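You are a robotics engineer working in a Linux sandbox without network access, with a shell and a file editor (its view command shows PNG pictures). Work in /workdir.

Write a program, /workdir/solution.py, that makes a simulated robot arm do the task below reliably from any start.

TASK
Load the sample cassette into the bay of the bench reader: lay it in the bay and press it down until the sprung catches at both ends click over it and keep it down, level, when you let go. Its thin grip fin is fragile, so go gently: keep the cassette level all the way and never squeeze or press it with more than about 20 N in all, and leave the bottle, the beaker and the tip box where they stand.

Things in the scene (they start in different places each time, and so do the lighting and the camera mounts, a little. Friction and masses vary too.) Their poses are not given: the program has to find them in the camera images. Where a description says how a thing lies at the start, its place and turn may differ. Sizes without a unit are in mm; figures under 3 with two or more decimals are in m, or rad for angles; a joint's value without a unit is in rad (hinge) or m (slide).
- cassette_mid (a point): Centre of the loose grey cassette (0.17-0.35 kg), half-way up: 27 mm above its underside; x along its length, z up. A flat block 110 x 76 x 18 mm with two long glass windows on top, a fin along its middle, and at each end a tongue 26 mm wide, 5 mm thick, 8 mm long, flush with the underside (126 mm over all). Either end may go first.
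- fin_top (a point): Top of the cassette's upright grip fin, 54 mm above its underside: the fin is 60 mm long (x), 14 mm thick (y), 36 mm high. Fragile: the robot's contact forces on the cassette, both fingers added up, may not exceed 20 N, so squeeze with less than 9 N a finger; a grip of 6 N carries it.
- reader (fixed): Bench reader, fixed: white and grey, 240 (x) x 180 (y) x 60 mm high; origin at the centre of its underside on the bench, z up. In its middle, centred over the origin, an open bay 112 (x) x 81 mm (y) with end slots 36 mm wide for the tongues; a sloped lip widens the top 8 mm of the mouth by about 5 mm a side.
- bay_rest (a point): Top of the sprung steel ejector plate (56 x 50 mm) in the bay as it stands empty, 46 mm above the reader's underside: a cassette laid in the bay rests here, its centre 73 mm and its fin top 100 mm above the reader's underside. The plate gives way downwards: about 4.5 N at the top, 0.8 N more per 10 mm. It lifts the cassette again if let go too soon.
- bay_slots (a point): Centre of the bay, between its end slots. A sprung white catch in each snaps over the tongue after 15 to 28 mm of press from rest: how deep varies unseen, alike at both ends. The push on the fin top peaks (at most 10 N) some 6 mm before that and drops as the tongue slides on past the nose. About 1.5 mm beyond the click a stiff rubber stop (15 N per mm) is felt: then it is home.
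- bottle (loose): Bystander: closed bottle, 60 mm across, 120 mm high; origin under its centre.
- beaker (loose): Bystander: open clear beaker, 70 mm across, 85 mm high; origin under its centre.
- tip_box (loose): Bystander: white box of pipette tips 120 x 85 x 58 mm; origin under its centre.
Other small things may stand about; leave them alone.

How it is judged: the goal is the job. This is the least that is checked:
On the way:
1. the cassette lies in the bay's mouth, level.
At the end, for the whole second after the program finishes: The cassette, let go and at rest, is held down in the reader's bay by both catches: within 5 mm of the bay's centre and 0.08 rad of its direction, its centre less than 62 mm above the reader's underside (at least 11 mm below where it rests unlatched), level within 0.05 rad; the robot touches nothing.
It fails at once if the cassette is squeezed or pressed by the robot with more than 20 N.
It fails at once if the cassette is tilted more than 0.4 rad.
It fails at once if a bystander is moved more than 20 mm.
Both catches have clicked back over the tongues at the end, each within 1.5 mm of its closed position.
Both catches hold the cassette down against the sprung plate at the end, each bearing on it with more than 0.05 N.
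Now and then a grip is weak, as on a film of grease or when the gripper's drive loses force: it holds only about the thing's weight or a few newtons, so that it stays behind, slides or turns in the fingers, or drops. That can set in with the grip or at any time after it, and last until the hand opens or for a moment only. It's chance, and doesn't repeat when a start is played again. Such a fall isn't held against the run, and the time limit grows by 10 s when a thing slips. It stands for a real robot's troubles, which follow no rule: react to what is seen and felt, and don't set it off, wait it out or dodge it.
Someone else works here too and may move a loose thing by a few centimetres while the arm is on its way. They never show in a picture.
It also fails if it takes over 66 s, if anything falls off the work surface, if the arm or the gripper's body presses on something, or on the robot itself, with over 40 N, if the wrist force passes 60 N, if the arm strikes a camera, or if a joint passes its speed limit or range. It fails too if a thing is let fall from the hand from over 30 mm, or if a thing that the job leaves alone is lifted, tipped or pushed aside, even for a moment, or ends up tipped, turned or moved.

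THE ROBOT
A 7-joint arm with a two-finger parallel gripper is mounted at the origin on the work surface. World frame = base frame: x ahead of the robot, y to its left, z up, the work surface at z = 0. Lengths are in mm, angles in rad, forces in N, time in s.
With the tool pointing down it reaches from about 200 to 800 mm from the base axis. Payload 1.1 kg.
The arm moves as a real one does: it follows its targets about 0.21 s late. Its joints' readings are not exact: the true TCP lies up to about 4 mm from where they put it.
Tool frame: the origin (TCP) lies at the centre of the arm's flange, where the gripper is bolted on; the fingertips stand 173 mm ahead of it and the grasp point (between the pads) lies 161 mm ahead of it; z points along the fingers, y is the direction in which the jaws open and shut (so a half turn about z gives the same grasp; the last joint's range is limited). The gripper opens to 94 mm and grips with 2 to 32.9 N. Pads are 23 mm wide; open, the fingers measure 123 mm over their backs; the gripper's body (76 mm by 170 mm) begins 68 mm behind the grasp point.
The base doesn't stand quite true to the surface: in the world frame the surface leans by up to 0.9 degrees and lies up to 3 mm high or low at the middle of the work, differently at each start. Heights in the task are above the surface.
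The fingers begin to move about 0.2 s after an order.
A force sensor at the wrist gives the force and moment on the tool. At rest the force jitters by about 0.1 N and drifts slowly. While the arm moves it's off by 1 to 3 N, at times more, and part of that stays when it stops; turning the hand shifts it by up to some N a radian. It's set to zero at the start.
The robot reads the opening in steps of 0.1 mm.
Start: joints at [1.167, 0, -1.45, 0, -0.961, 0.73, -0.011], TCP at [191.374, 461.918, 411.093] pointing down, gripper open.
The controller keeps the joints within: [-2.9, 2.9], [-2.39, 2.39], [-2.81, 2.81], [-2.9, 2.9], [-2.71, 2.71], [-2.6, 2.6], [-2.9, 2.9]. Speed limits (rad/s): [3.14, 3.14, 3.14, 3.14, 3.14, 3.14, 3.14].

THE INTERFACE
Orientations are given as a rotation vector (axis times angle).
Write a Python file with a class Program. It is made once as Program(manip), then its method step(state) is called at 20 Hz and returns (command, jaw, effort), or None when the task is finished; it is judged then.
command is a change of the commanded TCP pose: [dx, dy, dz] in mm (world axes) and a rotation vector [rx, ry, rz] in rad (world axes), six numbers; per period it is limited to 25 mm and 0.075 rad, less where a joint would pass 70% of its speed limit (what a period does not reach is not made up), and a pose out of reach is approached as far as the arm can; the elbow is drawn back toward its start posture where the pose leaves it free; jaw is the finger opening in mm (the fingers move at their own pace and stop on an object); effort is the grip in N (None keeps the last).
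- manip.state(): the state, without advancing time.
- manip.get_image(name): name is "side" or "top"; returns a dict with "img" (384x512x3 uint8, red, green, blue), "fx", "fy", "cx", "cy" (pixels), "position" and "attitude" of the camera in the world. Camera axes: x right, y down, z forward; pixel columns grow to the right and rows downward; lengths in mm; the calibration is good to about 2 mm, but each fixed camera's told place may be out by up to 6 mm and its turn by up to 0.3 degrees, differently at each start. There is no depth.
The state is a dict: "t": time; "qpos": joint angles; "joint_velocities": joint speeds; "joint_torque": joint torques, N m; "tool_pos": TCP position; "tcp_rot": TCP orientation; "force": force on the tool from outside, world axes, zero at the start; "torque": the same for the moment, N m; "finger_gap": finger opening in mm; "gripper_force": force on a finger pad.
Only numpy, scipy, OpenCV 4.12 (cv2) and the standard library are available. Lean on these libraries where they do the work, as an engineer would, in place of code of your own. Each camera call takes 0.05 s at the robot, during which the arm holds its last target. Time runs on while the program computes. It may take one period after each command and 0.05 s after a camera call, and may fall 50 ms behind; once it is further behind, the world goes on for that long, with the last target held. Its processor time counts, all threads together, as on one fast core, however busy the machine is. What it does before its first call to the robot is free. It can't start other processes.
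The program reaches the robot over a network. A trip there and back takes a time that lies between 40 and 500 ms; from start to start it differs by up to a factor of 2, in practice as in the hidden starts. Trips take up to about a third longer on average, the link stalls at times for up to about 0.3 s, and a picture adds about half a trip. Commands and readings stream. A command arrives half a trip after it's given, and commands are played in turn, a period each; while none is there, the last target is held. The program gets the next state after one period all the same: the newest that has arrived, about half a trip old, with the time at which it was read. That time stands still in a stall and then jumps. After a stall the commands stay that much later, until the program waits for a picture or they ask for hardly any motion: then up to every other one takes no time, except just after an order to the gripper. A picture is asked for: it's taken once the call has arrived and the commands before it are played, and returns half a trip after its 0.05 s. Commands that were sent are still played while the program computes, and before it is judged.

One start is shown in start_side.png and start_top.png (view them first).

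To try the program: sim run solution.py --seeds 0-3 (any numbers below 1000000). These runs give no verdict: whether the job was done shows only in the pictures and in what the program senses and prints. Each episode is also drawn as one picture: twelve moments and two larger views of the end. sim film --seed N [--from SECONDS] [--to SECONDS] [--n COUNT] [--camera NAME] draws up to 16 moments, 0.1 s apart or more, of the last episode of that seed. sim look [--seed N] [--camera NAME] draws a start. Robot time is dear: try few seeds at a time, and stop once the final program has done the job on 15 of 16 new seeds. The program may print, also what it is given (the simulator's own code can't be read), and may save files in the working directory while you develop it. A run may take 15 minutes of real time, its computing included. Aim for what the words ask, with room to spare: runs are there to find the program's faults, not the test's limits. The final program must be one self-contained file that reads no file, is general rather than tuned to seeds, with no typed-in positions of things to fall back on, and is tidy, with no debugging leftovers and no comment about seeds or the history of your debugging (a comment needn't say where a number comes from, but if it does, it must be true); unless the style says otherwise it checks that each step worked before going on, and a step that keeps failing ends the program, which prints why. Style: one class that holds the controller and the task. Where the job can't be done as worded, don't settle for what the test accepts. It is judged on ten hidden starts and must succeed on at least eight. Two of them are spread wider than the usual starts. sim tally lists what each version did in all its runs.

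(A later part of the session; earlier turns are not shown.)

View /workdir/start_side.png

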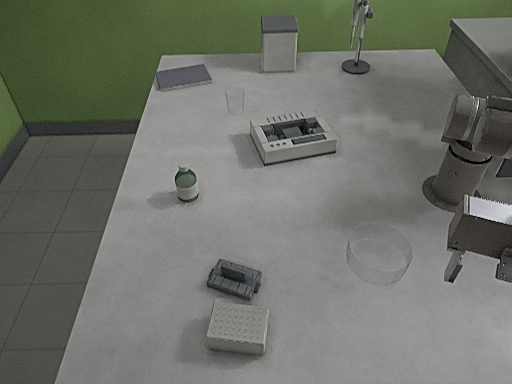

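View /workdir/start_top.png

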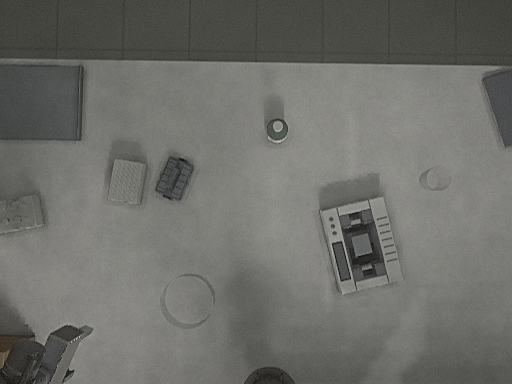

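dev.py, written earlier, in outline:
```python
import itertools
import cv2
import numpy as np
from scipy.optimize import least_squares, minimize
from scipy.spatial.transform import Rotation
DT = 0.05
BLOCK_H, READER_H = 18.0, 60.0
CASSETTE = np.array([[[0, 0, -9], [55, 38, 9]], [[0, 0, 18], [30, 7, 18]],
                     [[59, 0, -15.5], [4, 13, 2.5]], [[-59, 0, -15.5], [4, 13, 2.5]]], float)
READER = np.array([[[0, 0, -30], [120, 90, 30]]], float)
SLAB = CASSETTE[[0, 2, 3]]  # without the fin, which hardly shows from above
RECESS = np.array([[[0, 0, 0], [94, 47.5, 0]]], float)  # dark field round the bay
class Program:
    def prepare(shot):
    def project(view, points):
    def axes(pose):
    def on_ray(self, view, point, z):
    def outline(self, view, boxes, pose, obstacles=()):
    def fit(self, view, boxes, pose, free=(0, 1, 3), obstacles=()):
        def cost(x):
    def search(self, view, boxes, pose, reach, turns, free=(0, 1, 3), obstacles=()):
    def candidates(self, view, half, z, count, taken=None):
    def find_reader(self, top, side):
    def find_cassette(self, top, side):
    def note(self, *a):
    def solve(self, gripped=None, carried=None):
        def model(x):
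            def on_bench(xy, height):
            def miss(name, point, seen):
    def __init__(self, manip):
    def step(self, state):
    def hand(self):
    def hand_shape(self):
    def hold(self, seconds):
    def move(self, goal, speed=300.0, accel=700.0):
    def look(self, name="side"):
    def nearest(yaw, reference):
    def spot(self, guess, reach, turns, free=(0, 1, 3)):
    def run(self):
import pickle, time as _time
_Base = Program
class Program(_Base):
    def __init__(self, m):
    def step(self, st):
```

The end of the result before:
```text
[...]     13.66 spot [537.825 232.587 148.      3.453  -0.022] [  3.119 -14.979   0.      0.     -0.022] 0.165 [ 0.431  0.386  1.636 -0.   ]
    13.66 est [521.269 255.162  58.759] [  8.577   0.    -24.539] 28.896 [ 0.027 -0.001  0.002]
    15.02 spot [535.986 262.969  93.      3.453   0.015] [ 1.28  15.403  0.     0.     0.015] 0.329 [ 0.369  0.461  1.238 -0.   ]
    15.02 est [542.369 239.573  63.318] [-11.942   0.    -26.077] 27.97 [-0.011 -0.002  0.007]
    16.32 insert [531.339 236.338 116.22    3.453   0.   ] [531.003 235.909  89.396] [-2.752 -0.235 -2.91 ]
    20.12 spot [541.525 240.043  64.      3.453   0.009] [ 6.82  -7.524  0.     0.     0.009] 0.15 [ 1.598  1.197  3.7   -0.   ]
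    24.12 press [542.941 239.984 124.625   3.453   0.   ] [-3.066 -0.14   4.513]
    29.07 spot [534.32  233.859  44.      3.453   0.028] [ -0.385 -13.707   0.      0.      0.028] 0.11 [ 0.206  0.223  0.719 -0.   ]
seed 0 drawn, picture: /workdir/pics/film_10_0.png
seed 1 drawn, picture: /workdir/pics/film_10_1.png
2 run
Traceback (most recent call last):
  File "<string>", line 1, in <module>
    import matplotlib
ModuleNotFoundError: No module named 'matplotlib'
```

```bash
cd /workdir; cat > show.py <<'E'
import sys,pickle,cv2,numpy as np,importlib
sys.path.insert(0,'.')
import dev
P=dev.Program(None)
def draw(v,pose,obs,r=45,k=8):
    c=np.round(P.project(v,pose[:3])).astype(int)
    im=cv2.warpAffine(v['img'][...,::-1],np.float32([[k,0,k*(r-c[0])],[0,k,k*(r-c[1])]]),(2*r*k,2*r*k),flags=cv2.INTER_CUBIC)
    im=cv2.convertScaleAbs(im,alpha=1.3)
    l=P.outline(v,dev.CASSETTE,pose,obs)[0]
    for p in (P.project(v,pose[:3]+l@P.axes(pose).T)-c+r)*k: cv2.circle(im,tuple(int(round(x)) for x in p),2,(0,0,255),-1)
    return cv2.resize(im,(400,400),interpolation=cv2.INTER_AREA)
def plot(r,t0,t1):
    r=r[(r[:,0]>=t0)&(r[:,0]<=t1)];W=1600;out=[]
    for cols,H in(([9,10,11],330),([12,13,14],180),([3,7],180),([15,16],120)):
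        im=np.full((H,W,3),255,np.uint8);d=r[:,cols];lo,hi=d.min(),d.max()+1e-6
        X=lambda t:((t-r[0,0])/(r[-1,0]-r[0,0])*(W-60)+55);Y=lambda y:(H-8-(y-lo)/(hi-lo)*(H-16))
        st=10**np.floor(np.log10((hi-lo)/2));st*=2 if (hi-lo)/st>12 else 1
        for y in np.arange(np.ceil(lo/st)*st,hi,st):
            cv2.line(im,(50,int(Y(y))),(W,int(Y(y))),(220,)*3);cv2.putText(im,'%.4g'%round(y,4),(0,int(Y(y))+4),0,.4,(0,0,0))
        for t in np.arange(np.ceil(r[0,0]),r[-1,0]):
            cv2.line(im,(int(X(t)),0),(int(X(t)),H),(220,)*3);cv2.putText(im,'%d'%t,(int(X(t)),H-2),0,.35,(0,0,0))
        for j,c in zip(range(len(cols)),[(0,0,255),(0,160,0),(255,0,0)]):
            cv2.polylines(im,[np.c_[X(r[:,0]),Y(d[:,j])].astype(np.int32)],False,c,1,cv2.LINE_AA)
        out.append(im)
    return np.vstack(out)
if __name__=='__main__':
    A=[];B=[]
    for n in sys.argv[1].split(','):
        d=pickle.load(open(f'logs/{n}.pkl','rb'))
        for t,img,pose,obs in d['shots']:
            im=draw(dict(d['views']['side'],img=img),pose,obs);cv2.putText(im,'%s %.1f'%(n,t),(5,20),0,.6,(0,255,255),2);A.append(im)
        B.append(plot(d['rows'],*(map(float,sys.argv[2:4]) if len(sys.argv)>2 else (0,99))))
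    A+=[A[0]*0]*(-len(A)%4)
    cv2.imwrite('a.png',np.vstack([np.hstack(A[i:i+4]) for i in range(0,len(A),4)]));cv2.imwrite('b.png',np.vstack(B))
E
python3 show.py 508438,507204
```

View /workdir/a.png

View /workdir/b.png

View /workdir/pics/film_10_0.png

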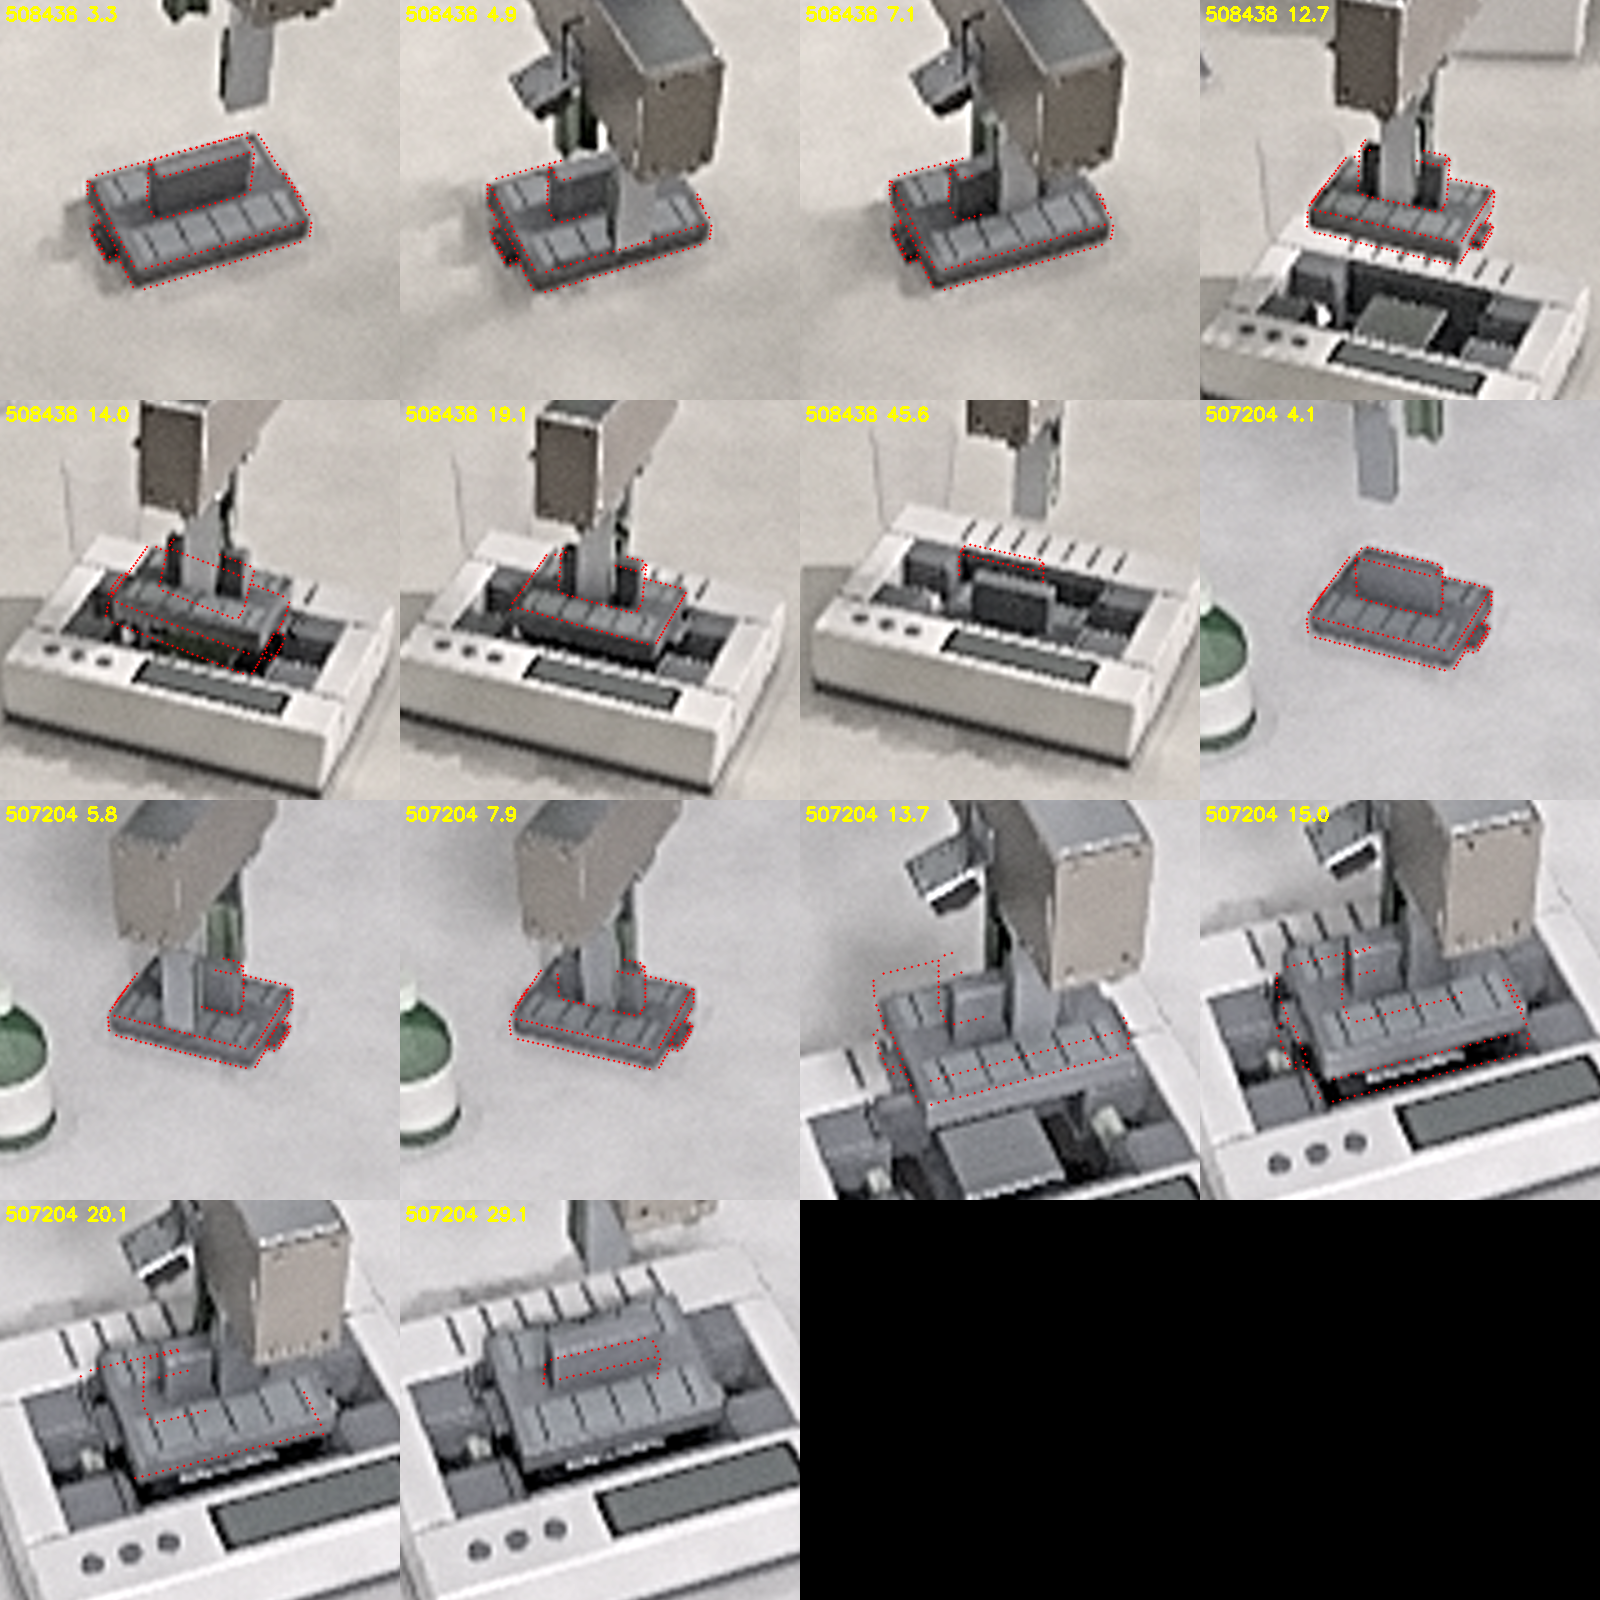

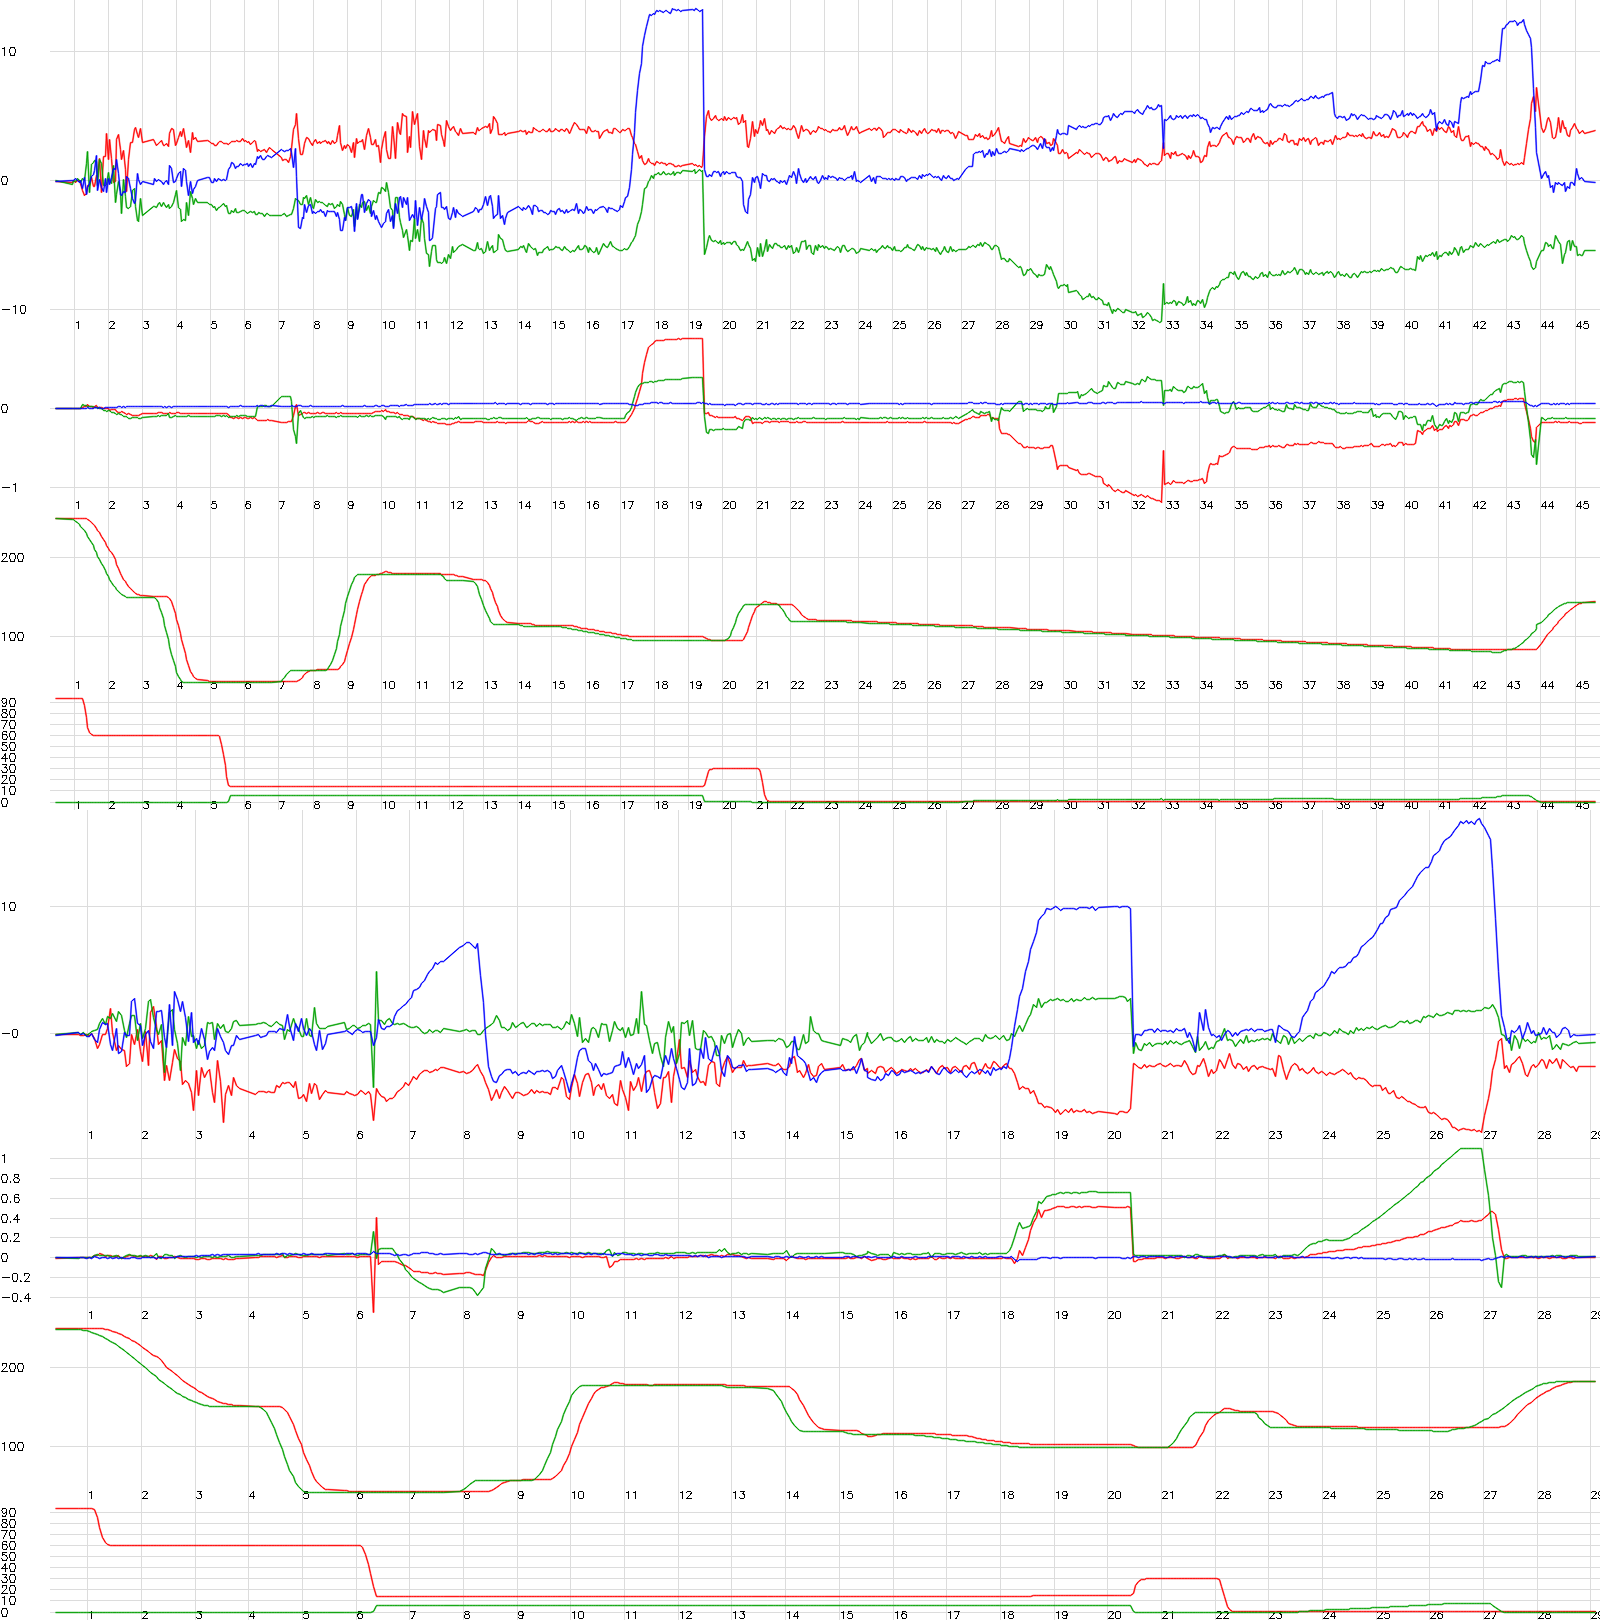

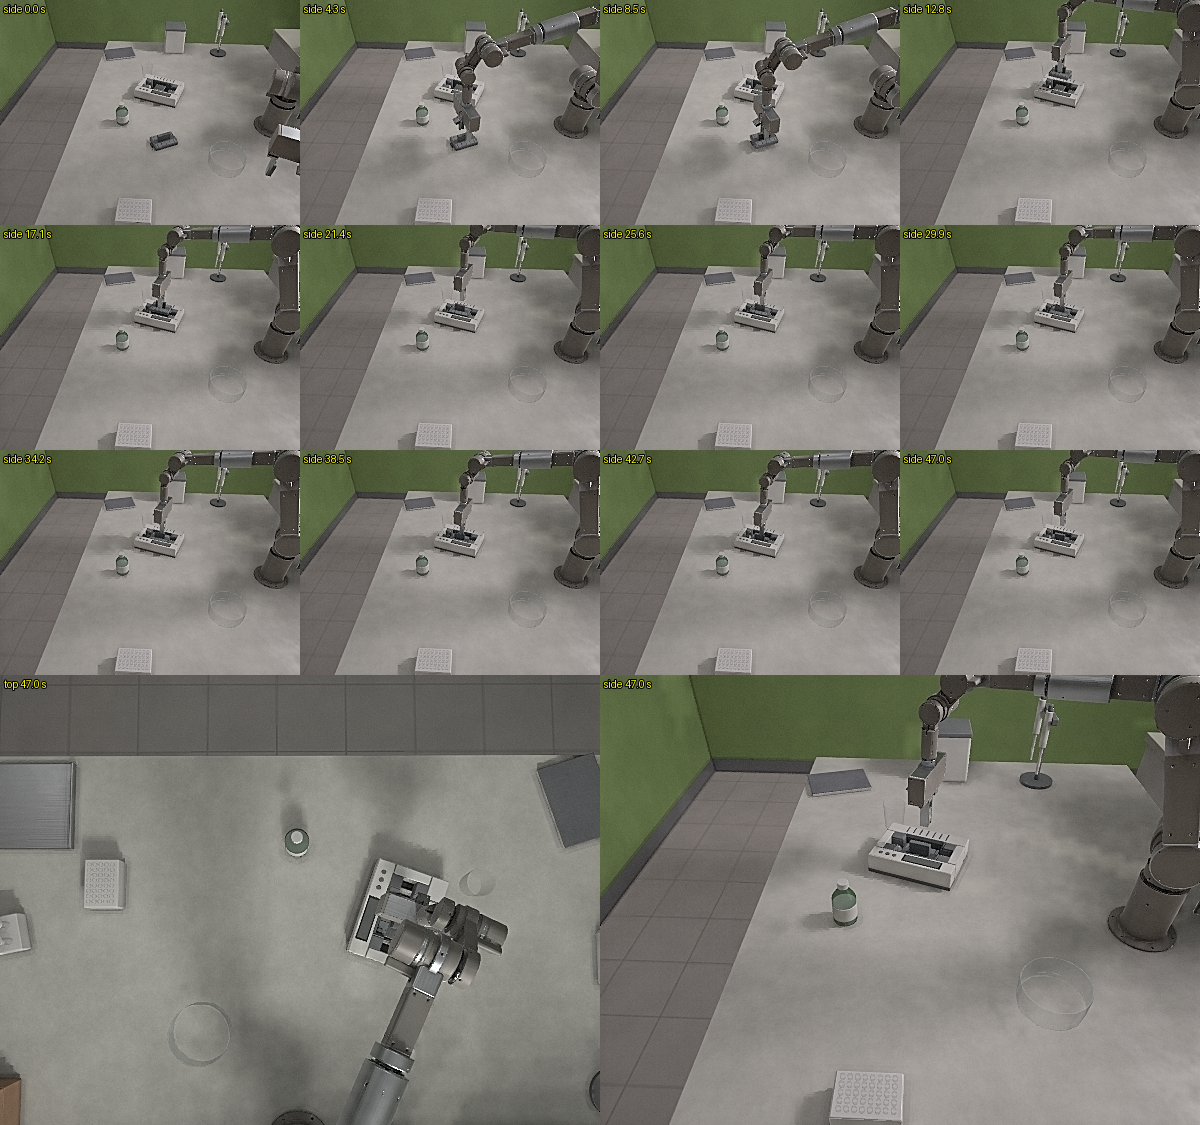

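```bash
cd /workdir; cat > tab.py <<'E'
import sys,pickle,numpy as np
np.set_printoptions(suppress=True,linewidth=170,precision=2)
r=pickle.load(open(f'logs/{sys.argv[1]}.pkl','rb'))['rows'];t0,t1,k=map(float,sys.argv[2:5])
print('t z tz | ex ey ez | F | M | gap gf')
for x in r[(r[:,0]>=t0)&(r[:,0]<=t1)][::int(k)]: print('%.2f %.2f %.2f'%(x[0],x[3],x[7]),x[1:4]-x[5:8],x[9:12],x[12:14],x[15:17])
E
python3 tab.py 507204 5.3 9 2; python3 tab.py 507204 17.6 19.4 2;python3 tab.py 507204 23.2 27.6 3; python3 tab.py 508438 26.5 44 4
```

```text
t z tz | ex ey ez | F | M | gap gf
5.32 50.84 41.69 [-0.31  0.4   9.14] [-5.17  0.42  0.23] [0.01 0.03] [60.  0.]
5.42 45.30 41.69 [-0.19  0.38  3.6 ] [-4.49  0.4  -0.72] [0.01 0.03] [60.  0.]
5.78 43.15 41.69 [0.59 0.19 1.45] [-4.8   0.88  0.18] [0.01 0.04] [60.  0.]
5.88 42.89 41.69 [0.52 0.22 1.19] [-4.71  0.44  0.11] [0.01 0.04] [60.  0.]
5.97 42.75 41.69 [0.49 0.21 1.06] [-4.84  0.67  0.18] [0.01 0.03] [60.  0.]
6.08 42.68 41.69 [0.49 0.21 0.99] [-4.49  0.5   0.3 ] [0.01 0.03] [60.  0.]
6.17 42.61 41.69 [0.53 0.19 0.91] [-4.79  0.65  0.17] [0.01 0.03] [51.73  0.  ]
6.27 42.55 41.69 [0.57 0.18 0.86] [-4.79  0.72  0.21] [0.01 0.03] [34.56  0.  ]
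6.38 42.53 41.69 [0.6  0.26 0.83] [-4.32  4.95 -0.31] [ 0.4  -0.01] [14.1   5.84]
6.47 42.51 41.69 [0.62 0.16 0.82] [-4.9   1.04  0.43] [-0.04  0.09] [14.1   5.98]
6.58 42.52 41.69 [0.62 0.16 0.83] [-5.35  1.03  0.62] [-0.03  0.1 ] [14.1   5.98]
6.67 42.51 41.69 [0.67 0.15 0.82] [-5.05  0.81  0.73] [-0.04  0.09] [14.1   5.98]
6.78 42.51 41.69 [0.65 0.14 0.82] [-4.57  0.82  1.88] [-0.05  0.02] [14.1   5.99]
6.88 42.49 41.69 [0.65 0.16 0.8 ] [-4.17  0.84  2.22] [-0.08 -0.07] [14.1   5.99]
6.97 42.50 41.69 [0.63 0.15 0.8 ] [-4.02  0.55  2.65] [-0.1  -0.15] [14.1   5.99]
7.08 42.51 41.69 [0.56 0.18 0.82] [-3.39  0.48  3.39] [-0.14 -0.21] [14.1   5.99]
7.17 42.49 41.69 [0.44 0.21 0.8 ] [-3.17  0.46  3.69] [-0.14 -0.25] [14.1   5.99]
7.28 42.51 41.69 [0.35 0.2  0.82] [-2.91  0.03  4.21] [-0.15 -0.29] [14.1   5.98]
7.38 42.52 41.69 [0.26 0.22 0.82] [-3.    0.35  4.91] [-0.16 -0.31] [14.1   5.98]
7.47 42.47 41.69 [0.15 0.27 0.78] [-2.78  0.28  5.65] [-0.15 -0.32] [14.1   5.99]
7.58 42.49 41.69 [0.12 0.28 0.8 ] [-2.67  0.14  5.71] [-0.16 -0.33] [14.1   5.98]
7.92 42.48 42.44 [0.06 0.27 0.04] [-3.04  0.23  6.82] [-0.16 -0.3 ] [14.1   5.98]
8.06 42.47 47.52 [ 0.05  0.27 -5.05] [-3.08  0.36  7.2 ] [-0.15 -0.3 ] [14.1   5.98]
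8.17 42.47 53.87 [  0.05   0.28 -11.4 ] [-2.85  0.29  6.97] [-0.16 -0.31] [14.1   5.98]
8.26 42.47 56.69 [  0.01   0.27 -14.23] [-2.41 -0.04  7.11] [-0.17 -0.39] [14.1   5.98]
8.37 42.51 56.69 [ -0.97   0.52 -14.18] [-3.31  0.24  2.5 ] [-0.18 -0.3 ] [14.1   5.98]
8.47 42.93 56.69 [ -4.38   1.31 -13.76] [-4.34  0.6  -2.55] [-0.05 -0.01] [13.99  5.99]
8.57 45.39 56.69 [ -4.91   1.43 -11.3 ] [-4.92  0.93 -3.74] [0.02 0.07] [13.99  5.99]
8.67 50.31 56.69 [-2.77  0.94 -6.38] [-5.07  1.05 -3.28] [0.01 0.03] [13.99  6.  ]
8.77 54.03 56.69 [-1.19  0.58 -2.66] [-4.1   0.48 -2.88] [0.01 0.02] [13.99  5.99]
8.87 55.81 56.69 [-0.53  0.43 -0.88] [-4.83  0.44 -2.78] [0.01 0.04] [13.99  5.99]
8.97 56.57 56.69 [-0.27  0.36 -0.12] [-4.64  0.53 -2.96] [0.01 0.05] [13.99  5.99]
t z tz | ex ey ez | F | M | gap gf
17.61 109.39 104.60 [0.13 0.35 4.8 ] [-3.22 -0.33 -2.83] [-0.01  0.05] [13.99  6.  ]
17.72 108.06 103.80 [0.14 0.35 4.27] [-2.35 -0.06 -3.1 ] [-0.    0.04] [13.99  6.  ]
17.82 107.12 103.00 [0.17 0.37 4.13] [-2.68 -0.33 -3.23] [-0.01  0.04] [13.99  6.  ]
17.92 106.25 102.20 [0.17 0.37 4.05] [-2.22 -0.15 -2.84] [-0.    0.04] [13.99  5.99]
18.02 105.41 101.40 [0.19 0.37 4.02] [-2.72 -0.31 -2.78] [-0.01  0.04] [13.99  6.  ]
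18.12 104.59 100.60 [0.19 0.38 3.99] [-2.32 -0.5  -2.71] [-0.01  0.04] [13.99  5.99]
18.21 104.04 99.80 [0.28 0.43 4.24] [-2.76  0.01 -1.03] [-0.01  0.11] [13.99  6.  ]
18.32 103.86 99.00 [0.44 0.52 4.87] [-3.82  0.33  1.94] [-0.01  0.31] [13.99  6.01]
18.42 103.55 98.20 [0.79 0.68 5.36] [-4.17  0.22  3.55] [0.03 0.3 ] [14.1   6.04]
18.52 102.99 98.20 [1.19 0.89 4.79] [-4.33  1.28  5.74] [0.18 0.32] [14.31  6.05]
18.62 102.43 98.20 [1.47 1.06 4.24] [-4.45  2.33  7.28] [0.36 0.41] [14.52  6.03]
18.72 102.13 98.20 [1.55 1.16 3.93] [-5.48  2.76  8.96] [0.49 0.56] [14.63  5.99]
18.82 101.96 98.20 [1.6  1.16 3.76] [-5.82  2.49  9.52] [0.47 0.59] [14.73  5.98]
18.93 101.90 98.20 [1.58 1.17 3.7 ] [-5.8   2.74  9.8 ] [0.49 0.63] [14.73  5.98]
19.02 101.91 98.20 [1.6  1.19 3.71] [-6.15  2.72 10.05] [0.51 0.64] [14.84  5.97]
19.12 101.90 98.20 [1.61 1.18 3.71] [-6.35  2.64  9.72] [0.51 0.66] [14.84  5.97]
19.22 101.91 98.20 [1.63 1.19 3.71] [-5.98  2.58  9.84] [0.51 0.66] [14.84  5.97]
19.32 101.91 98.20 [1.61 1.18 3.71] [-5.87  2.76  9.91] [0.52 0.65] [14.84  5.97]
t z tz | ex ey ez | F | M | gap gf
23.23 139.56 123.32 [ 3.37  1.57 16.24] [-1.79 -0.73  0.59] [0.01 0.  ] [0.53 0.  ]
23.38 129.22 123.32 [1.26 0.67 5.9 ] [-3.1  -0.86  0.16] [-0.01  0.02] [0.53 0.  ]
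23.52 125.40 123.32 [0.55 0.38 2.08] [-2.48 -0.49  0.  ] [0.   0.02] [0.53 0.  ]
23.67 124.92 123.32 [0.56 0.4  1.61] [-2.96 -0.43  1.57] [0.01 0.09] [0.53 0.65]
23.82 124.77 123.32 [0.57 0.4  1.45] [-2.65 -0.32  2.76] [0.03 0.14] [0.53 1.25]
23.98 124.69 123.32 [0.57 0.41 1.37] [-2.93 -0.15  3.62] [0.04 0.17] [0.53 1.7 ]
24.12 124.62 123.22 [0.57 0.41 1.41] [-3.07 -0.14  4.51] [0.06 0.18] [0.53 2.04]
24.27 124.58 122.92 [0.57 0.41 1.66] [-3.08  0.07  5.11] [0.07 0.18] [0.53 2.3 ]
24.43 124.51 122.62 [0.55 0.41 1.89] [-2.97  0.1   5.34] [0.08 0.18] [0.53 2.6 ]
24.57 124.48 122.32 [0.57 0.41 2.17] [-3.41  0.06  6.  ] [0.09 0.23] [0.53 2.87]
24.73 124.43 122.02 [0.58 0.45 2.41] [-3.48  0.45  6.91] [0.1  0.28] [0.53 3.21]
24.88 124.39 121.72 [0.59 0.46 2.68] [-3.95  0.42  7.46] [0.12 0.34] [0.53 3.57]
25.02 124.34 121.42 [0.61 0.48 2.92] [-4.07  0.35  8.21] [0.13 0.4 ] [0.53 3.91]
25.18 124.29 121.12 [0.63 0.46 3.17] [-4.23  0.67  9.14] [0.15 0.46] [0.53 4.31]
25.32 124.24 120.82 [0.64 0.5  3.42] [-4.43  0.6   9.85] [0.16 0.53] [0.53 4.68]
25.48 124.19 120.52 [0.65 0.51 3.67] [-4.93  0.95 10.67] [0.18 0.59] [0.53 5.05]
25.62 124.14 120.22 [0.65 0.54 3.92] [-5.31  0.85 11.38] [0.2  0.65] [0.53 5.45]
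25.77 124.11 119.92 [0.67 0.56 4.19] [-5.67  1.02 12.43] [0.22 0.72] [0.53 5.86]
25.93 124.08 119.62 [0.69 0.55 4.46] [-5.69  1.32 13.15] [0.25 0.8 ] [0.53 6.26]
26.07 124.03 119.32 [0.7  0.58 4.71] [-6.19  1.29 14.08] [0.28 0.87] [0.53 6.67]
26.23 123.99 119.02 [0.7  0.6  4.97] [-6.77  1.47 14.83] [0.3  0.94] [0.53 7.08]
26.38 123.94 119.57 [0.71 0.6  4.37] [-7.01  1.62 15.52] [0.32 1.01] [0.53 7.51]
26.52 123.92 121.92 [0.73 0.64 2.  ] [-7.59  1.88 16.43] [0.36 1.09] [0.53 7.93]
26.68 123.89 123.44 [0.71 0.64 0.45] [-7.52  1.78 16.81] [0.36 1.11] [0.53 8.01]
26.82 123.92 126.70 [ 0.72  0.64 -2.79] [-7.55  1.75 16.51] [0.36 1.11] [0.53 8.01]
26.97 123.91 131.50 [ 0.74  0.63 -7.59] [-7.72  1.82 16.6 ] [0.37 1.11] [0.53 8.01]
27.12 123.94 137.54 [  0.6    0.54 -13.6 ] [-4.2   2.06 15.28] [0.46 0.43] [0.53 7.33]
27.27 124.39 144.45 [  0.4    0.33 -20.07] [-0.63  1.28  4.92] [ 0.28 -0.24] [0.53 2.35]
27.43 126.11 151.82 [ -2.62  -0.99 -25.7 ] [-2.52 -0.49 -0.24] [-0.01  0.03] [0.53 0.  ]
27.57 135.91 159.18 [ -1.26  -0.42 -23.28] [-2.26 -0.14  0.15] [0.01 0.01] [0.53 0.  ]
t z tz | ex ey ez | F | M | gap gf
26.52 114.63 113.04 [-0.14 -0.14  1.59] [ 3.8  -5.09  0.24] [-0.18 -0.13] [0.53 0.  ]
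26.73 114.25 112.64 [ 0.   -0.24  1.61] [ 3.78 -5.5   0.18] [-0.18 -0.13] [0.53 0.  ]
26.92 113.88 112.24 [ 0.02 -0.24  1.64] [ 3.81 -5.33  0.07] [-0.18 -0.12] [0.53 0.  ]
27.12 113.77 111.84 [ 0.03 -0.24  1.93] [ 3.51 -5.35  0.91] [-0.14 -0.08] [0.53 0.42]
27.33 113.75 111.44 [ 0.06 -0.25  2.31] [ 3.2 -5.   1.1] [-0.1  -0.02] [0.53 0.52]
27.52 113.19 111.04 [ 0.03 -0.24  2.15] [ 3.63 -5.    2.31] [-0.11 -0.07] [0.53 0.96]
27.73 112.25 110.64 [ 0.08 -0.24  1.61] [ 3.34 -4.89  2.09] [-0.09 -0.05] [0.53 0.96]
27.93 111.66 110.24 [ 0.01 -0.21  1.42] [ 3.44 -5.31  2.25] [-0.11 -0.12] [0.53 0.99]
28.12 111.57 109.84 [ 0.04 -0.16  1.73] [ 3.79 -5.47  2.09] [-0.25 -0.09] [0.53 0.99]
28.32 111.36 109.44 [ 0.07 -0.12  1.92] [ 3.24 -6.24  2.22] [-0.32 -0.03] [0.53 1.  ]
28.42 111.26 109.04 [ 0.05 -0.13  2.22] [ 2.91 -5.98  2.51] [-0.32 -0.03] [0.53 1.01]
28.73 110.35 108.64 [ 0.15 -0.01  1.71] [ 2.77 -6.64  2.31] [-0.44  0.09] [0.53 1.13]
28.93 109.84 108.24 [ 0.11 -0.    1.6 ] [ 3.23 -6.9   2.47] [-0.49  0.01] [0.53 1.2 ]
29.13 109.61 107.84 [0.1  0.   1.77] [ 3.15 -7.17  2.71] [-0.49 -0.01] [0.53 1.21]
29.32 109.44 107.44 [ 0.09 -0.    2.  ] [ 3.46 -7.34  2.88] [-0.51 -0.03] [0.53 1.22]
29.52 108.72 107.04 [ 0.11 -0.    1.68] [ 2.9  -6.52  2.56] [-0.49 -0.  ] [0.53 1.24]
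29.72 108.08 106.64 [0.08 0.01 1.44] [ 3.28 -7.22  2.35] [-0.51 -0.05] [0.53 1.27]
29.92 107.94 106.24 [0.27 0.42 1.7 ] [ 2.13 -8.11  3.59] [-0.72  0.19] [0.53 1.71]
30.12 107.95 105.84 [0.29 0.43 2.11] [ 2.12 -8.03  3.58] [-0.72  0.18] [0.53 1.7 ]
30.15 107.92 105.44 [0.28 0.42 2.48] [ 1.71 -8.63  4.26] [-0.75  0.21] [0.53 1.88]
30.52 106.61 105.04 [0.26 0.39 1.57] [ 2.25 -8.97  4.16] [-0.83  0.17] [0.53 1.98]
30.73 106.31 104.64 [0.29 0.38 1.67] [ 2.08 -8.96  4.28] [-0.83  0.22] [0.53 2.02]
30.93 105.79 104.24 [0.28 0.41 1.55] [ 2.1  -9.2   4.45] [-0.87  0.2 ] [0.53 2.05]
31.13 105.60 103.84 [0.27 0.39 1.76] [ 1.76 -9.29  4.58] [-0.88  0.22] [0.53 2.17]
31.33 105.53 103.44 [0.34 0.53 2.09] [ 1.48 -9.46  5.04] [-0.96  0.34] [0.53 2.3 ]
31.52 104.48 103.04 [0.31 0.52 1.44] [  1.88 -10.15   4.98] [-1.05  0.25] [0.53 2.42]
31.73 104.11 102.64 [0.33 0.52 1.47] [  1.49 -10.17   5.11] [-1.06  0.3 ] [0.53 2.46]
31.82 103.95 102.24 [0.32 0.52 1.71] [ 1.66 -9.99  5.39] [-1.04  0.34] [0.53 2.45]
32.12 103.43 101.84 [0.33 0.49 1.6 ] [  1.46 -10.15   5.36] [-1.09  0.3 ] [0.53 2.52]
32.32 103.05 101.44 [0.33 0.49 1.61] [  1.5  -10.57   5.17] [-1.1   0.36] [0.53 2.55]
32.52 102.52 101.04 [0.34 0.5  1.49] [  1.35 -10.36   5.58] [-1.12  0.37] [0.53 2.6 ]
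32.73 102.17 100.64 [0.34 0.49 1.53] [  1.26 -10.83   5.59] [-1.16  0.35] [0.53 2.64]
32.93 101.65 100.24 [0.43 0.84 1.41] [ 2.94 -7.92  2.49] [-0.53  0.03] [0.53 1.17]
33.12 101.21 99.84 [0.53 1.07 1.37] [ 1.76 -9.45  5.06] [-0.96  0.24] [0.53 2.31]
33.32 100.99 99.44 [0.55 1.07 1.55] [ 1.94 -9.68  5.03] [-0.94  0.24] [0.53 2.22]
33.53 100.78 99.04 [0.52 1.07 1.74] [ 2.02 -9.66  5.01] [-0.94  0.21] [0.53 2.23]
33.73 100.57 98.64 [0.54 1.09 1.93] [ 1.7  -9.29  5.08] [-0.92  0.26] [0.53 2.23]
33.92 99.67 98.24 [0.55 1.07 1.43] [ 1.89 -9.27  5.18] [-0.91  0.27] [0.53 2.24]
34.13 99.30 97.84 [0.54 1.09 1.47] [ 1.99 -9.79  4.79] [-0.94  0.19] [0.53 2.25]
34.32 98.88 97.44 [0.46 1.01 1.44] [ 2.68 -8.41  3.72] [-0.7  0.1] [0.53 1.85]
34.52 98.75 97.04 [0.47 1.   1.71] [ 2.77 -8.26  4.18] [-0.7   0.11] [0.53 1.87]
34.73 98.07 96.64 [0.4  0.72 1.43] [ 3.57 -7.61  4.73] [-0.59 -0.06] [0.53 2.15]
34.92 97.99 96.24 [0.39 0.68 1.75] [ 3.21 -7.1   4.8 ] [-0.49  0.05] [0.53 2.17]
35.12 97.50 95.84 [0.38 0.63 1.66] [ 3.36 -7.67  5.07] [-0.51  0.01] [0.53 2.4 ]
35.33 97.25 95.44 [0.38 0.63 1.81] [ 3.13 -7.36  5.27] [-0.5   0.01] [0.53 2.44]
35.52 96.80 95.04 [0.37 0.62 1.76] [ 3.37 -7.55  5.57] [-0.51 -0.02] [0.53 2.51]
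35.73 96.20 94.64 [0.38 0.62 1.56] [ 3.33 -7.39  5.69] [-0.5  -0.02] [0.53 2.59]
35.92 95.99 94.24 [0.39 0.62 1.76] [ 2.86 -7.27  5.49] [-0.48  0.02] [0.53 2.61]
36.13 95.33 93.84 [0.39 0.61 1.49] [ 2.84 -7.35  5.79] [-0.47  0.02] [0.53 2.71]
36.32 94.99 93.44 [0.38 0.62 1.55] [ 3.31 -7.26  5.88] [-0.47 -0.02] [0.53 2.77]
36.53 94.61 93.04 [0.41 0.61 1.57] [ 3.49 -7.15  5.82] [-0.45  0.05] [0.53 2.82]
36.73 94.24 92.64 [0.38 0.61 1.6 ] [ 3.1  -6.85  6.03] [-0.47 -0.01] [0.53 2.88]
36.92 93.85 92.24 [0.38 0.62 1.61] [ 3.27 -6.89  6.25] [-0.45  0.01] [0.53 2.93]
37.12 93.52 91.84 [0.38 0.63 1.68] [ 3.17 -7.12  6.33] [-0.46 -0.02] [0.53 2.99]
37.33 93.11 91.44 [0.38 0.61 1.67] [ 3.2  -7.27  6.39] [-0.44  0.02] [0.53 3.04]
37.53 92.73 91.04 [0.39 0.61 1.69] [ 2.98 -7.18  6.49] [-0.43  0.04] [0.53 3.1 ]
37.73 92.38 90.64 [0.38 0.63 1.74] [ 3.04 -7.05  6.73] [-0.44  0.01] [0.53 3.15]
37.93 92.01 90.24 [0.43 0.58 1.77] [ 3.29 -7.51  5.19] [-0.48 -0.01] [0.53 2.19]
38.13 91.12 89.84 [0.36 0.64 1.28] [ 3.21 -7.3   4.99] [-0.49 -0.06] [0.53 2.33]
38.33 91.00 89.44 [0.36 0.62 1.56] [ 3.74 -7.29  4.76] [-0.49 -0.06] [0.53 2.33]
38.53 90.80 89.04 [0.37 0.64 1.76] [ 3.44 -7.17  5.14] [-0.48 -0.05] [0.53 2.34]
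38.73 90.60 88.64 [0.35 0.63 1.96] [ 3.44 -7.01  5.15] [-0.47 -0.03] [0.53 2.37]
38.93 89.71 88.24 [0.38 0.62 1.47] [ 3.38 -7.07  4.75] [-0.47 -0.05] [0.53 2.36]
39.13 89.24 87.84 [0.36 0.63 1.4 ] [ 3.53 -6.91  4.83] [-0.48 -0.08] [0.53 2.38]
39.33 89.08 87.44 [0.33 0.65 1.64] [ 3.42 -6.76  4.83] [-0.46 -0.08] [0.53 2.38]
39.52 88.92 87.04 [0.37 0.64 1.88] [ 3.39 -6.91  5.1 ] [-0.45 -0.07] [0.53 2.4 ]
39.73 88.08 86.64 [0.33 0.65 1.44] [ 3.92 -7.13  5.31] [-0.47 -0.14] [0.53 2.42]
39.93 87.89 86.24 [0.38 0.62 1.65] [ 3.5  -6.7   5.45] [-0.43 -0.05] [0.53 2.42]
40.12 87.28 85.84 [0.33 0.63 1.44] [ 3.6  -6.87  5.04] [-0.45 -0.12] [0.53 2.43]
40.33 87.18 85.44 [0.35 0.64 1.74] [ 3.7  -6.97  5.06] [-0.45 -0.1 ] [0.53 2.43]
40.52 86.74 85.04 [0.25 0.58 1.7 ] [ 4.59 -6.22  5.21] [-0.33 -0.27] [0.53 2.42]
40.73 86.13 84.64 [0.33 0.57 1.49] [ 3.96 -5.73  5.24] [-0.26 -0.15] [0.53 2.47]
40.92 85.61 84.24 [0.17 0.66 1.37] [ 3.85 -5.47  3.92] [-0.25 -0.24] [0.53 2.02]
41.12 85.41 83.84 [0.08 0.68 1.57] [ 4.09 -5.72  4.47] [-0.26 -0.22] [0.53 2.03]
41.33 84.86 83.44 [0.1  0.67 1.42] [ 4.13 -5.44  4.67] [-0.22 -0.15] [0.53 2.09]
41.52 84.53 83.04 [0.18 0.65 1.49] [ 3.39 -5.41  4.54] [-0.17 -0.06] [0.53 2.1 ]
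41.73 84.20 82.64 [0.14 0.67 1.56] [ 3.16 -5.52  6.36] [-0.15 -0.05] [0.53 3.09]
41.93 84.18 82.24 [0.17 0.65 1.94] [ 2.69 -5.02  6.91] [-0.09  0.05] [0.53 3.27]
42.12 84.19 81.84 [0.18 0.65 2.35] [ 2.87 -5.01  6.92] [-0.09  0.05] [0.53 3.27]
42.33 84.01 81.44 [0.16 0.66 2.57] [ 2.36 -5.15  8.88] [-0.04  0.1 ] [0.53 4.39]
42.53 84.02 81.04 [0.18 0.66 2.98] [ 2.08 -4.84  9.08] [-0.    0.17] [0.53 4.47]
42.73 83.99 80.64 [0.17 0.64 3.35] [ 1.67 -4.58  9.42] [0.03 0.24] [0.53 4.53]
42.92 83.81 82.69 [0.17 0.66 1.12] [ 1.21 -4.58 11.79] [0.1  0.31] [0.53 5.79]
43.12 83.79 84.36 [ 0.19  0.65 -0.57] [ 1.36 -4.26 12.34] [0.12 0.34] [0.53 6.03]
43.33 83.77 88.32 [ 0.18  0.64 -4.56] [ 1.32 -4.53 12.04] [0.12 0.34] [0.53 6.03]
43.52 83.78 95.01 [  0.16   0.65 -11.23] [ 1.81 -4.83 12.16] [0.06 0.21] [0.53 5.89]
43.73 83.87 103.70 [  0.07   0.72 -19.83] [ 6.   -6.62 10.33] [-0.35 -0.58] [0.53 5.1 ]
43.88 84.71 113.44 [ -0.87   0.98 -28.73] [ 7.27 -6.27  2.22] [-0.24 -0.7 ] [0.53 1.19]
```

```bash
cd /workdir; cat > t2.py <<'E'
from show import *
A=[]
for n in ('507204','508438'):
  d=pickle.load(open(f'logs/{n}.pkl','rb'))
  for t,img,pose,obs in d['shots'][:3]:
    v=P.prepare(dict(d['views']['side'],img=img))
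    r,k=26,10;c=np.round(P.project(v,pose[:3])).astype(int)
    im=cv2.warpAffine(v['img'][...,::-1],np.float32([[k,0,k*(r-c[0])],[0,k,k*(r-c[1])]]),(2*r*k,2*r*k),flags=cv2.INTER_CUBIC)
    im=cv2.convertScaleAbs(im,alpha=1.6,beta=-40)
    l,nn,w=P.outline(v,dev.CASSETTE,pose,obs)
    for p in (P.project(v,pose[:3]+l@P.axes(pose).T)-c+r)*k: cv2.circle(im,tuple(int(round(x)) for x in p),1,(0,0,255),-1)
    A.append(im)
    s=[]
    for dy in np.arange(-10,11,2):
        px=P.project(v,pose[:3]+(0,dy,0)+l@P.axes(pose).T).astype(np.float32)
        s.append(w*np.tanh((cv2.remap(v['grad'],px[None],None,cv2.INTER_CUBIC)[0]*nn).sum(1)/.2).sum())
    print(np.round(s,2))
cv2.imwrite('a.png',np.vstack([np.hstack(A[:3]),np.hstack(A[3:])]))
E
python3 t2.py
```

View /workdir/a.png

```text
[0.21 0.27 0.32 0.36 0.38 0.39 0.38 0.34 0.27 0.19 0.1 ]
[0.15 0.22 0.28 0.32 0.35 0.36 0.35 0.32 0.28 0.22 0.14]
[0.18 0.24 0.28 0.32 0.34 0.35 0.34 0.3  0.25 0.18 0.1 ]
[0.11 0.2  0.33 0.47 0.58 0.62 0.58 0.47 0.31 0.13 0.03]
[0.06 0.16 0.32 0.47 0.56 0.58 0.55 0.47 0.34 0.17 0.01]
[ 0.06  0.17  0.32  0.46  0.54  0.58  0.54  0.45  0.31  0.13 -0.01]
```

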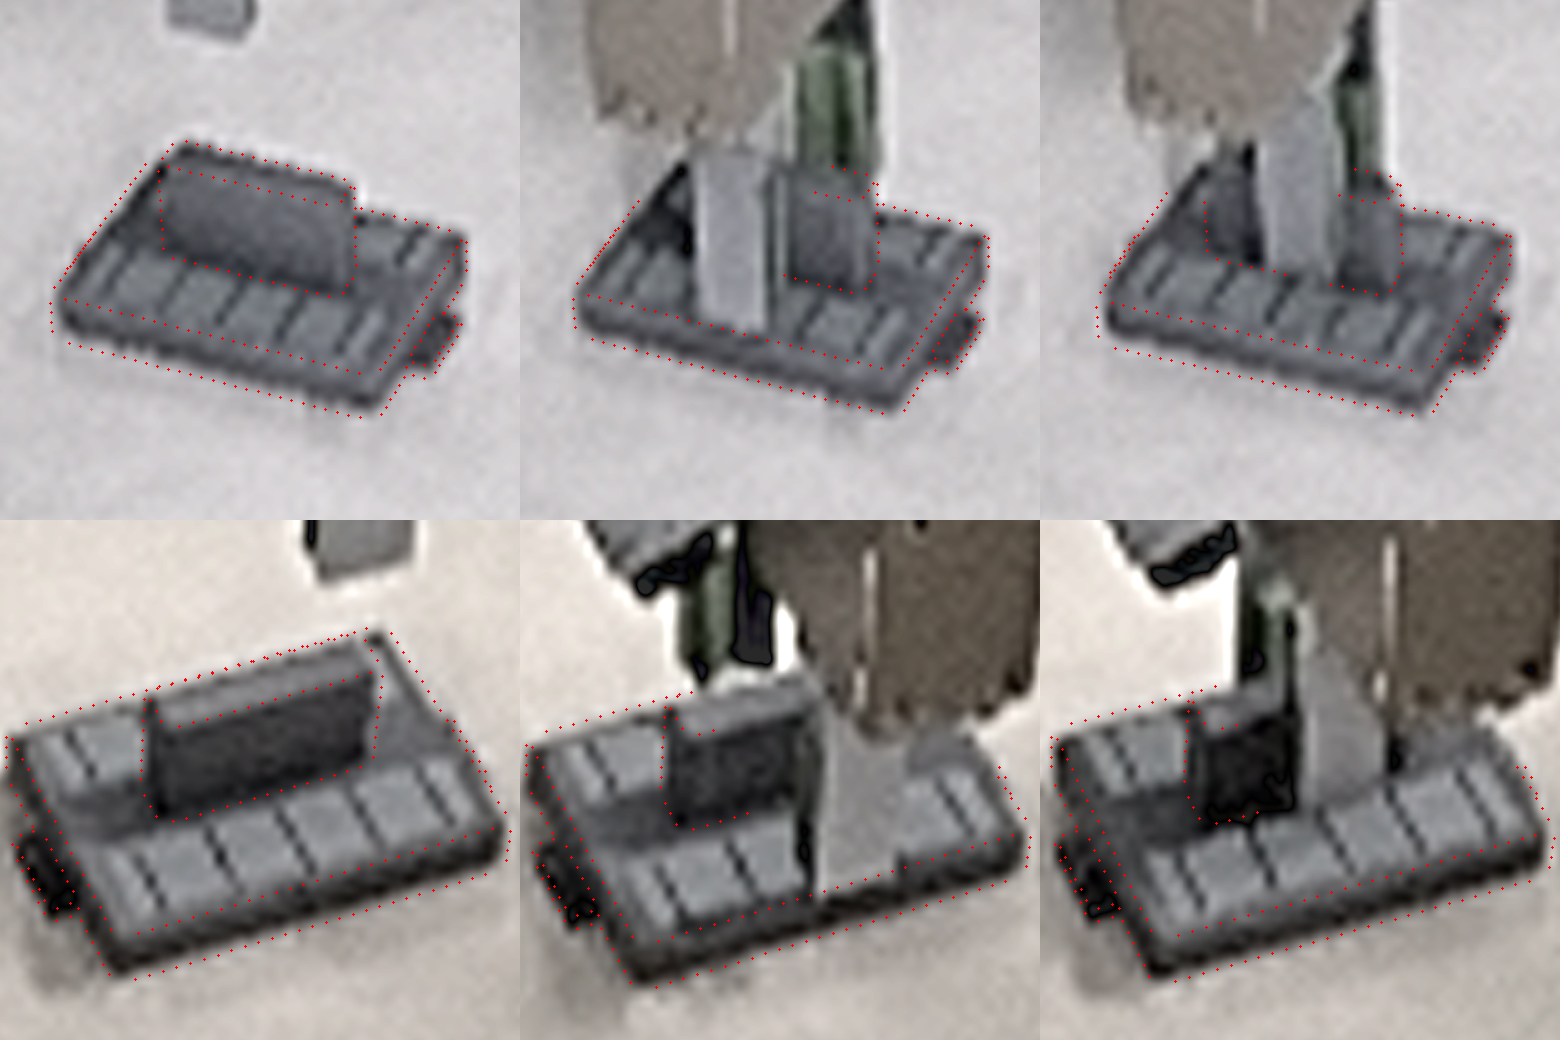

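```bash
cd /workdir; cat > t3.py <<'E'
from show import *
import glob
P.note=lambda *a:None
D=[pickle.load(open(f,'rb')) for f in sorted(glob.glob('data/p*.pkl'))]
res=[]
for d in D:
    V=dict(top=P.prepare(d['top']),side=P.prepare(d['side']));P.views=V
    P.reader=P.find_reader(**V);c=P.cassette=P.find_cassette(**V);print(c[0],c[1]-c[0],P.solve()['misfit'])
    row=[]
    for ins in (0,.5,1,1.5,2):
        B=dev.CASSETTE.copy();B[:2,1,:2]-=ins;B[2:,0,0]-=np.array([ins,-ins]);
        row.append([P.fit(V['top'],B[[0,2,3]],c[0])[1],P.fit(V['side'],B,c[1])[1]])
    res.append(row)
print(np.mean(res,0))
E
python3 t3.py
```

```text
[539.37446628 129.49577349  18.           0.41204378   0.        ] [-8.78856421 -2.38339987  0.         -0.00270494  0.        ] 6.043178988635948
[ 646.28533315 -140.73963025   18.           -0.38515576    0.        ] [ 2.0997999  -4.48634749  0.          0.01555188  0.        ] 3.403159459217356
[ 550.28538418 -238.6184597    18.           -0.9039851     0.        ] [-4.20226457  6.08520595  0.         -0.00861412  0.        ] 4.2323336950795545
[448.46212141 131.2366198   18.          -0.48545888   0.        ] [3.28472681 6.03118266 0.         0.00765178 0.        ] 3.467517682330786
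[ 610.68894868 -281.88958059   18.           -0.88062892    0.        ] [ 2.55141455  7.5385483   0.         -0.00681618  0.        ] 2.746761592156065
[ 551.74908531 -159.78155844   18.            0.31185       0.        ] [ 0.74433611  4.46120648 -0.         -0.00197371  0.        ] 1.0974850351546246
[500.50855867  98.16654749  18.          -0.87737763   0.        ] [ 3.63437704 -0.39385727  0.          0.01287654  0.        ] 3.4615437273757306
[533.62568781 172.90954107  18.           0.03117611   0.        ] [ 2.71670558  2.56925477  0.         -0.00262491  0.        ] 1.5138576115375502
[[0.50810212 0.55553339]
 [0.46900036 0.55885825]
 [0.42222285 0.55649216]
 [0.36397675 0.54789301]
 [0.30825931 0.53072395]]
```

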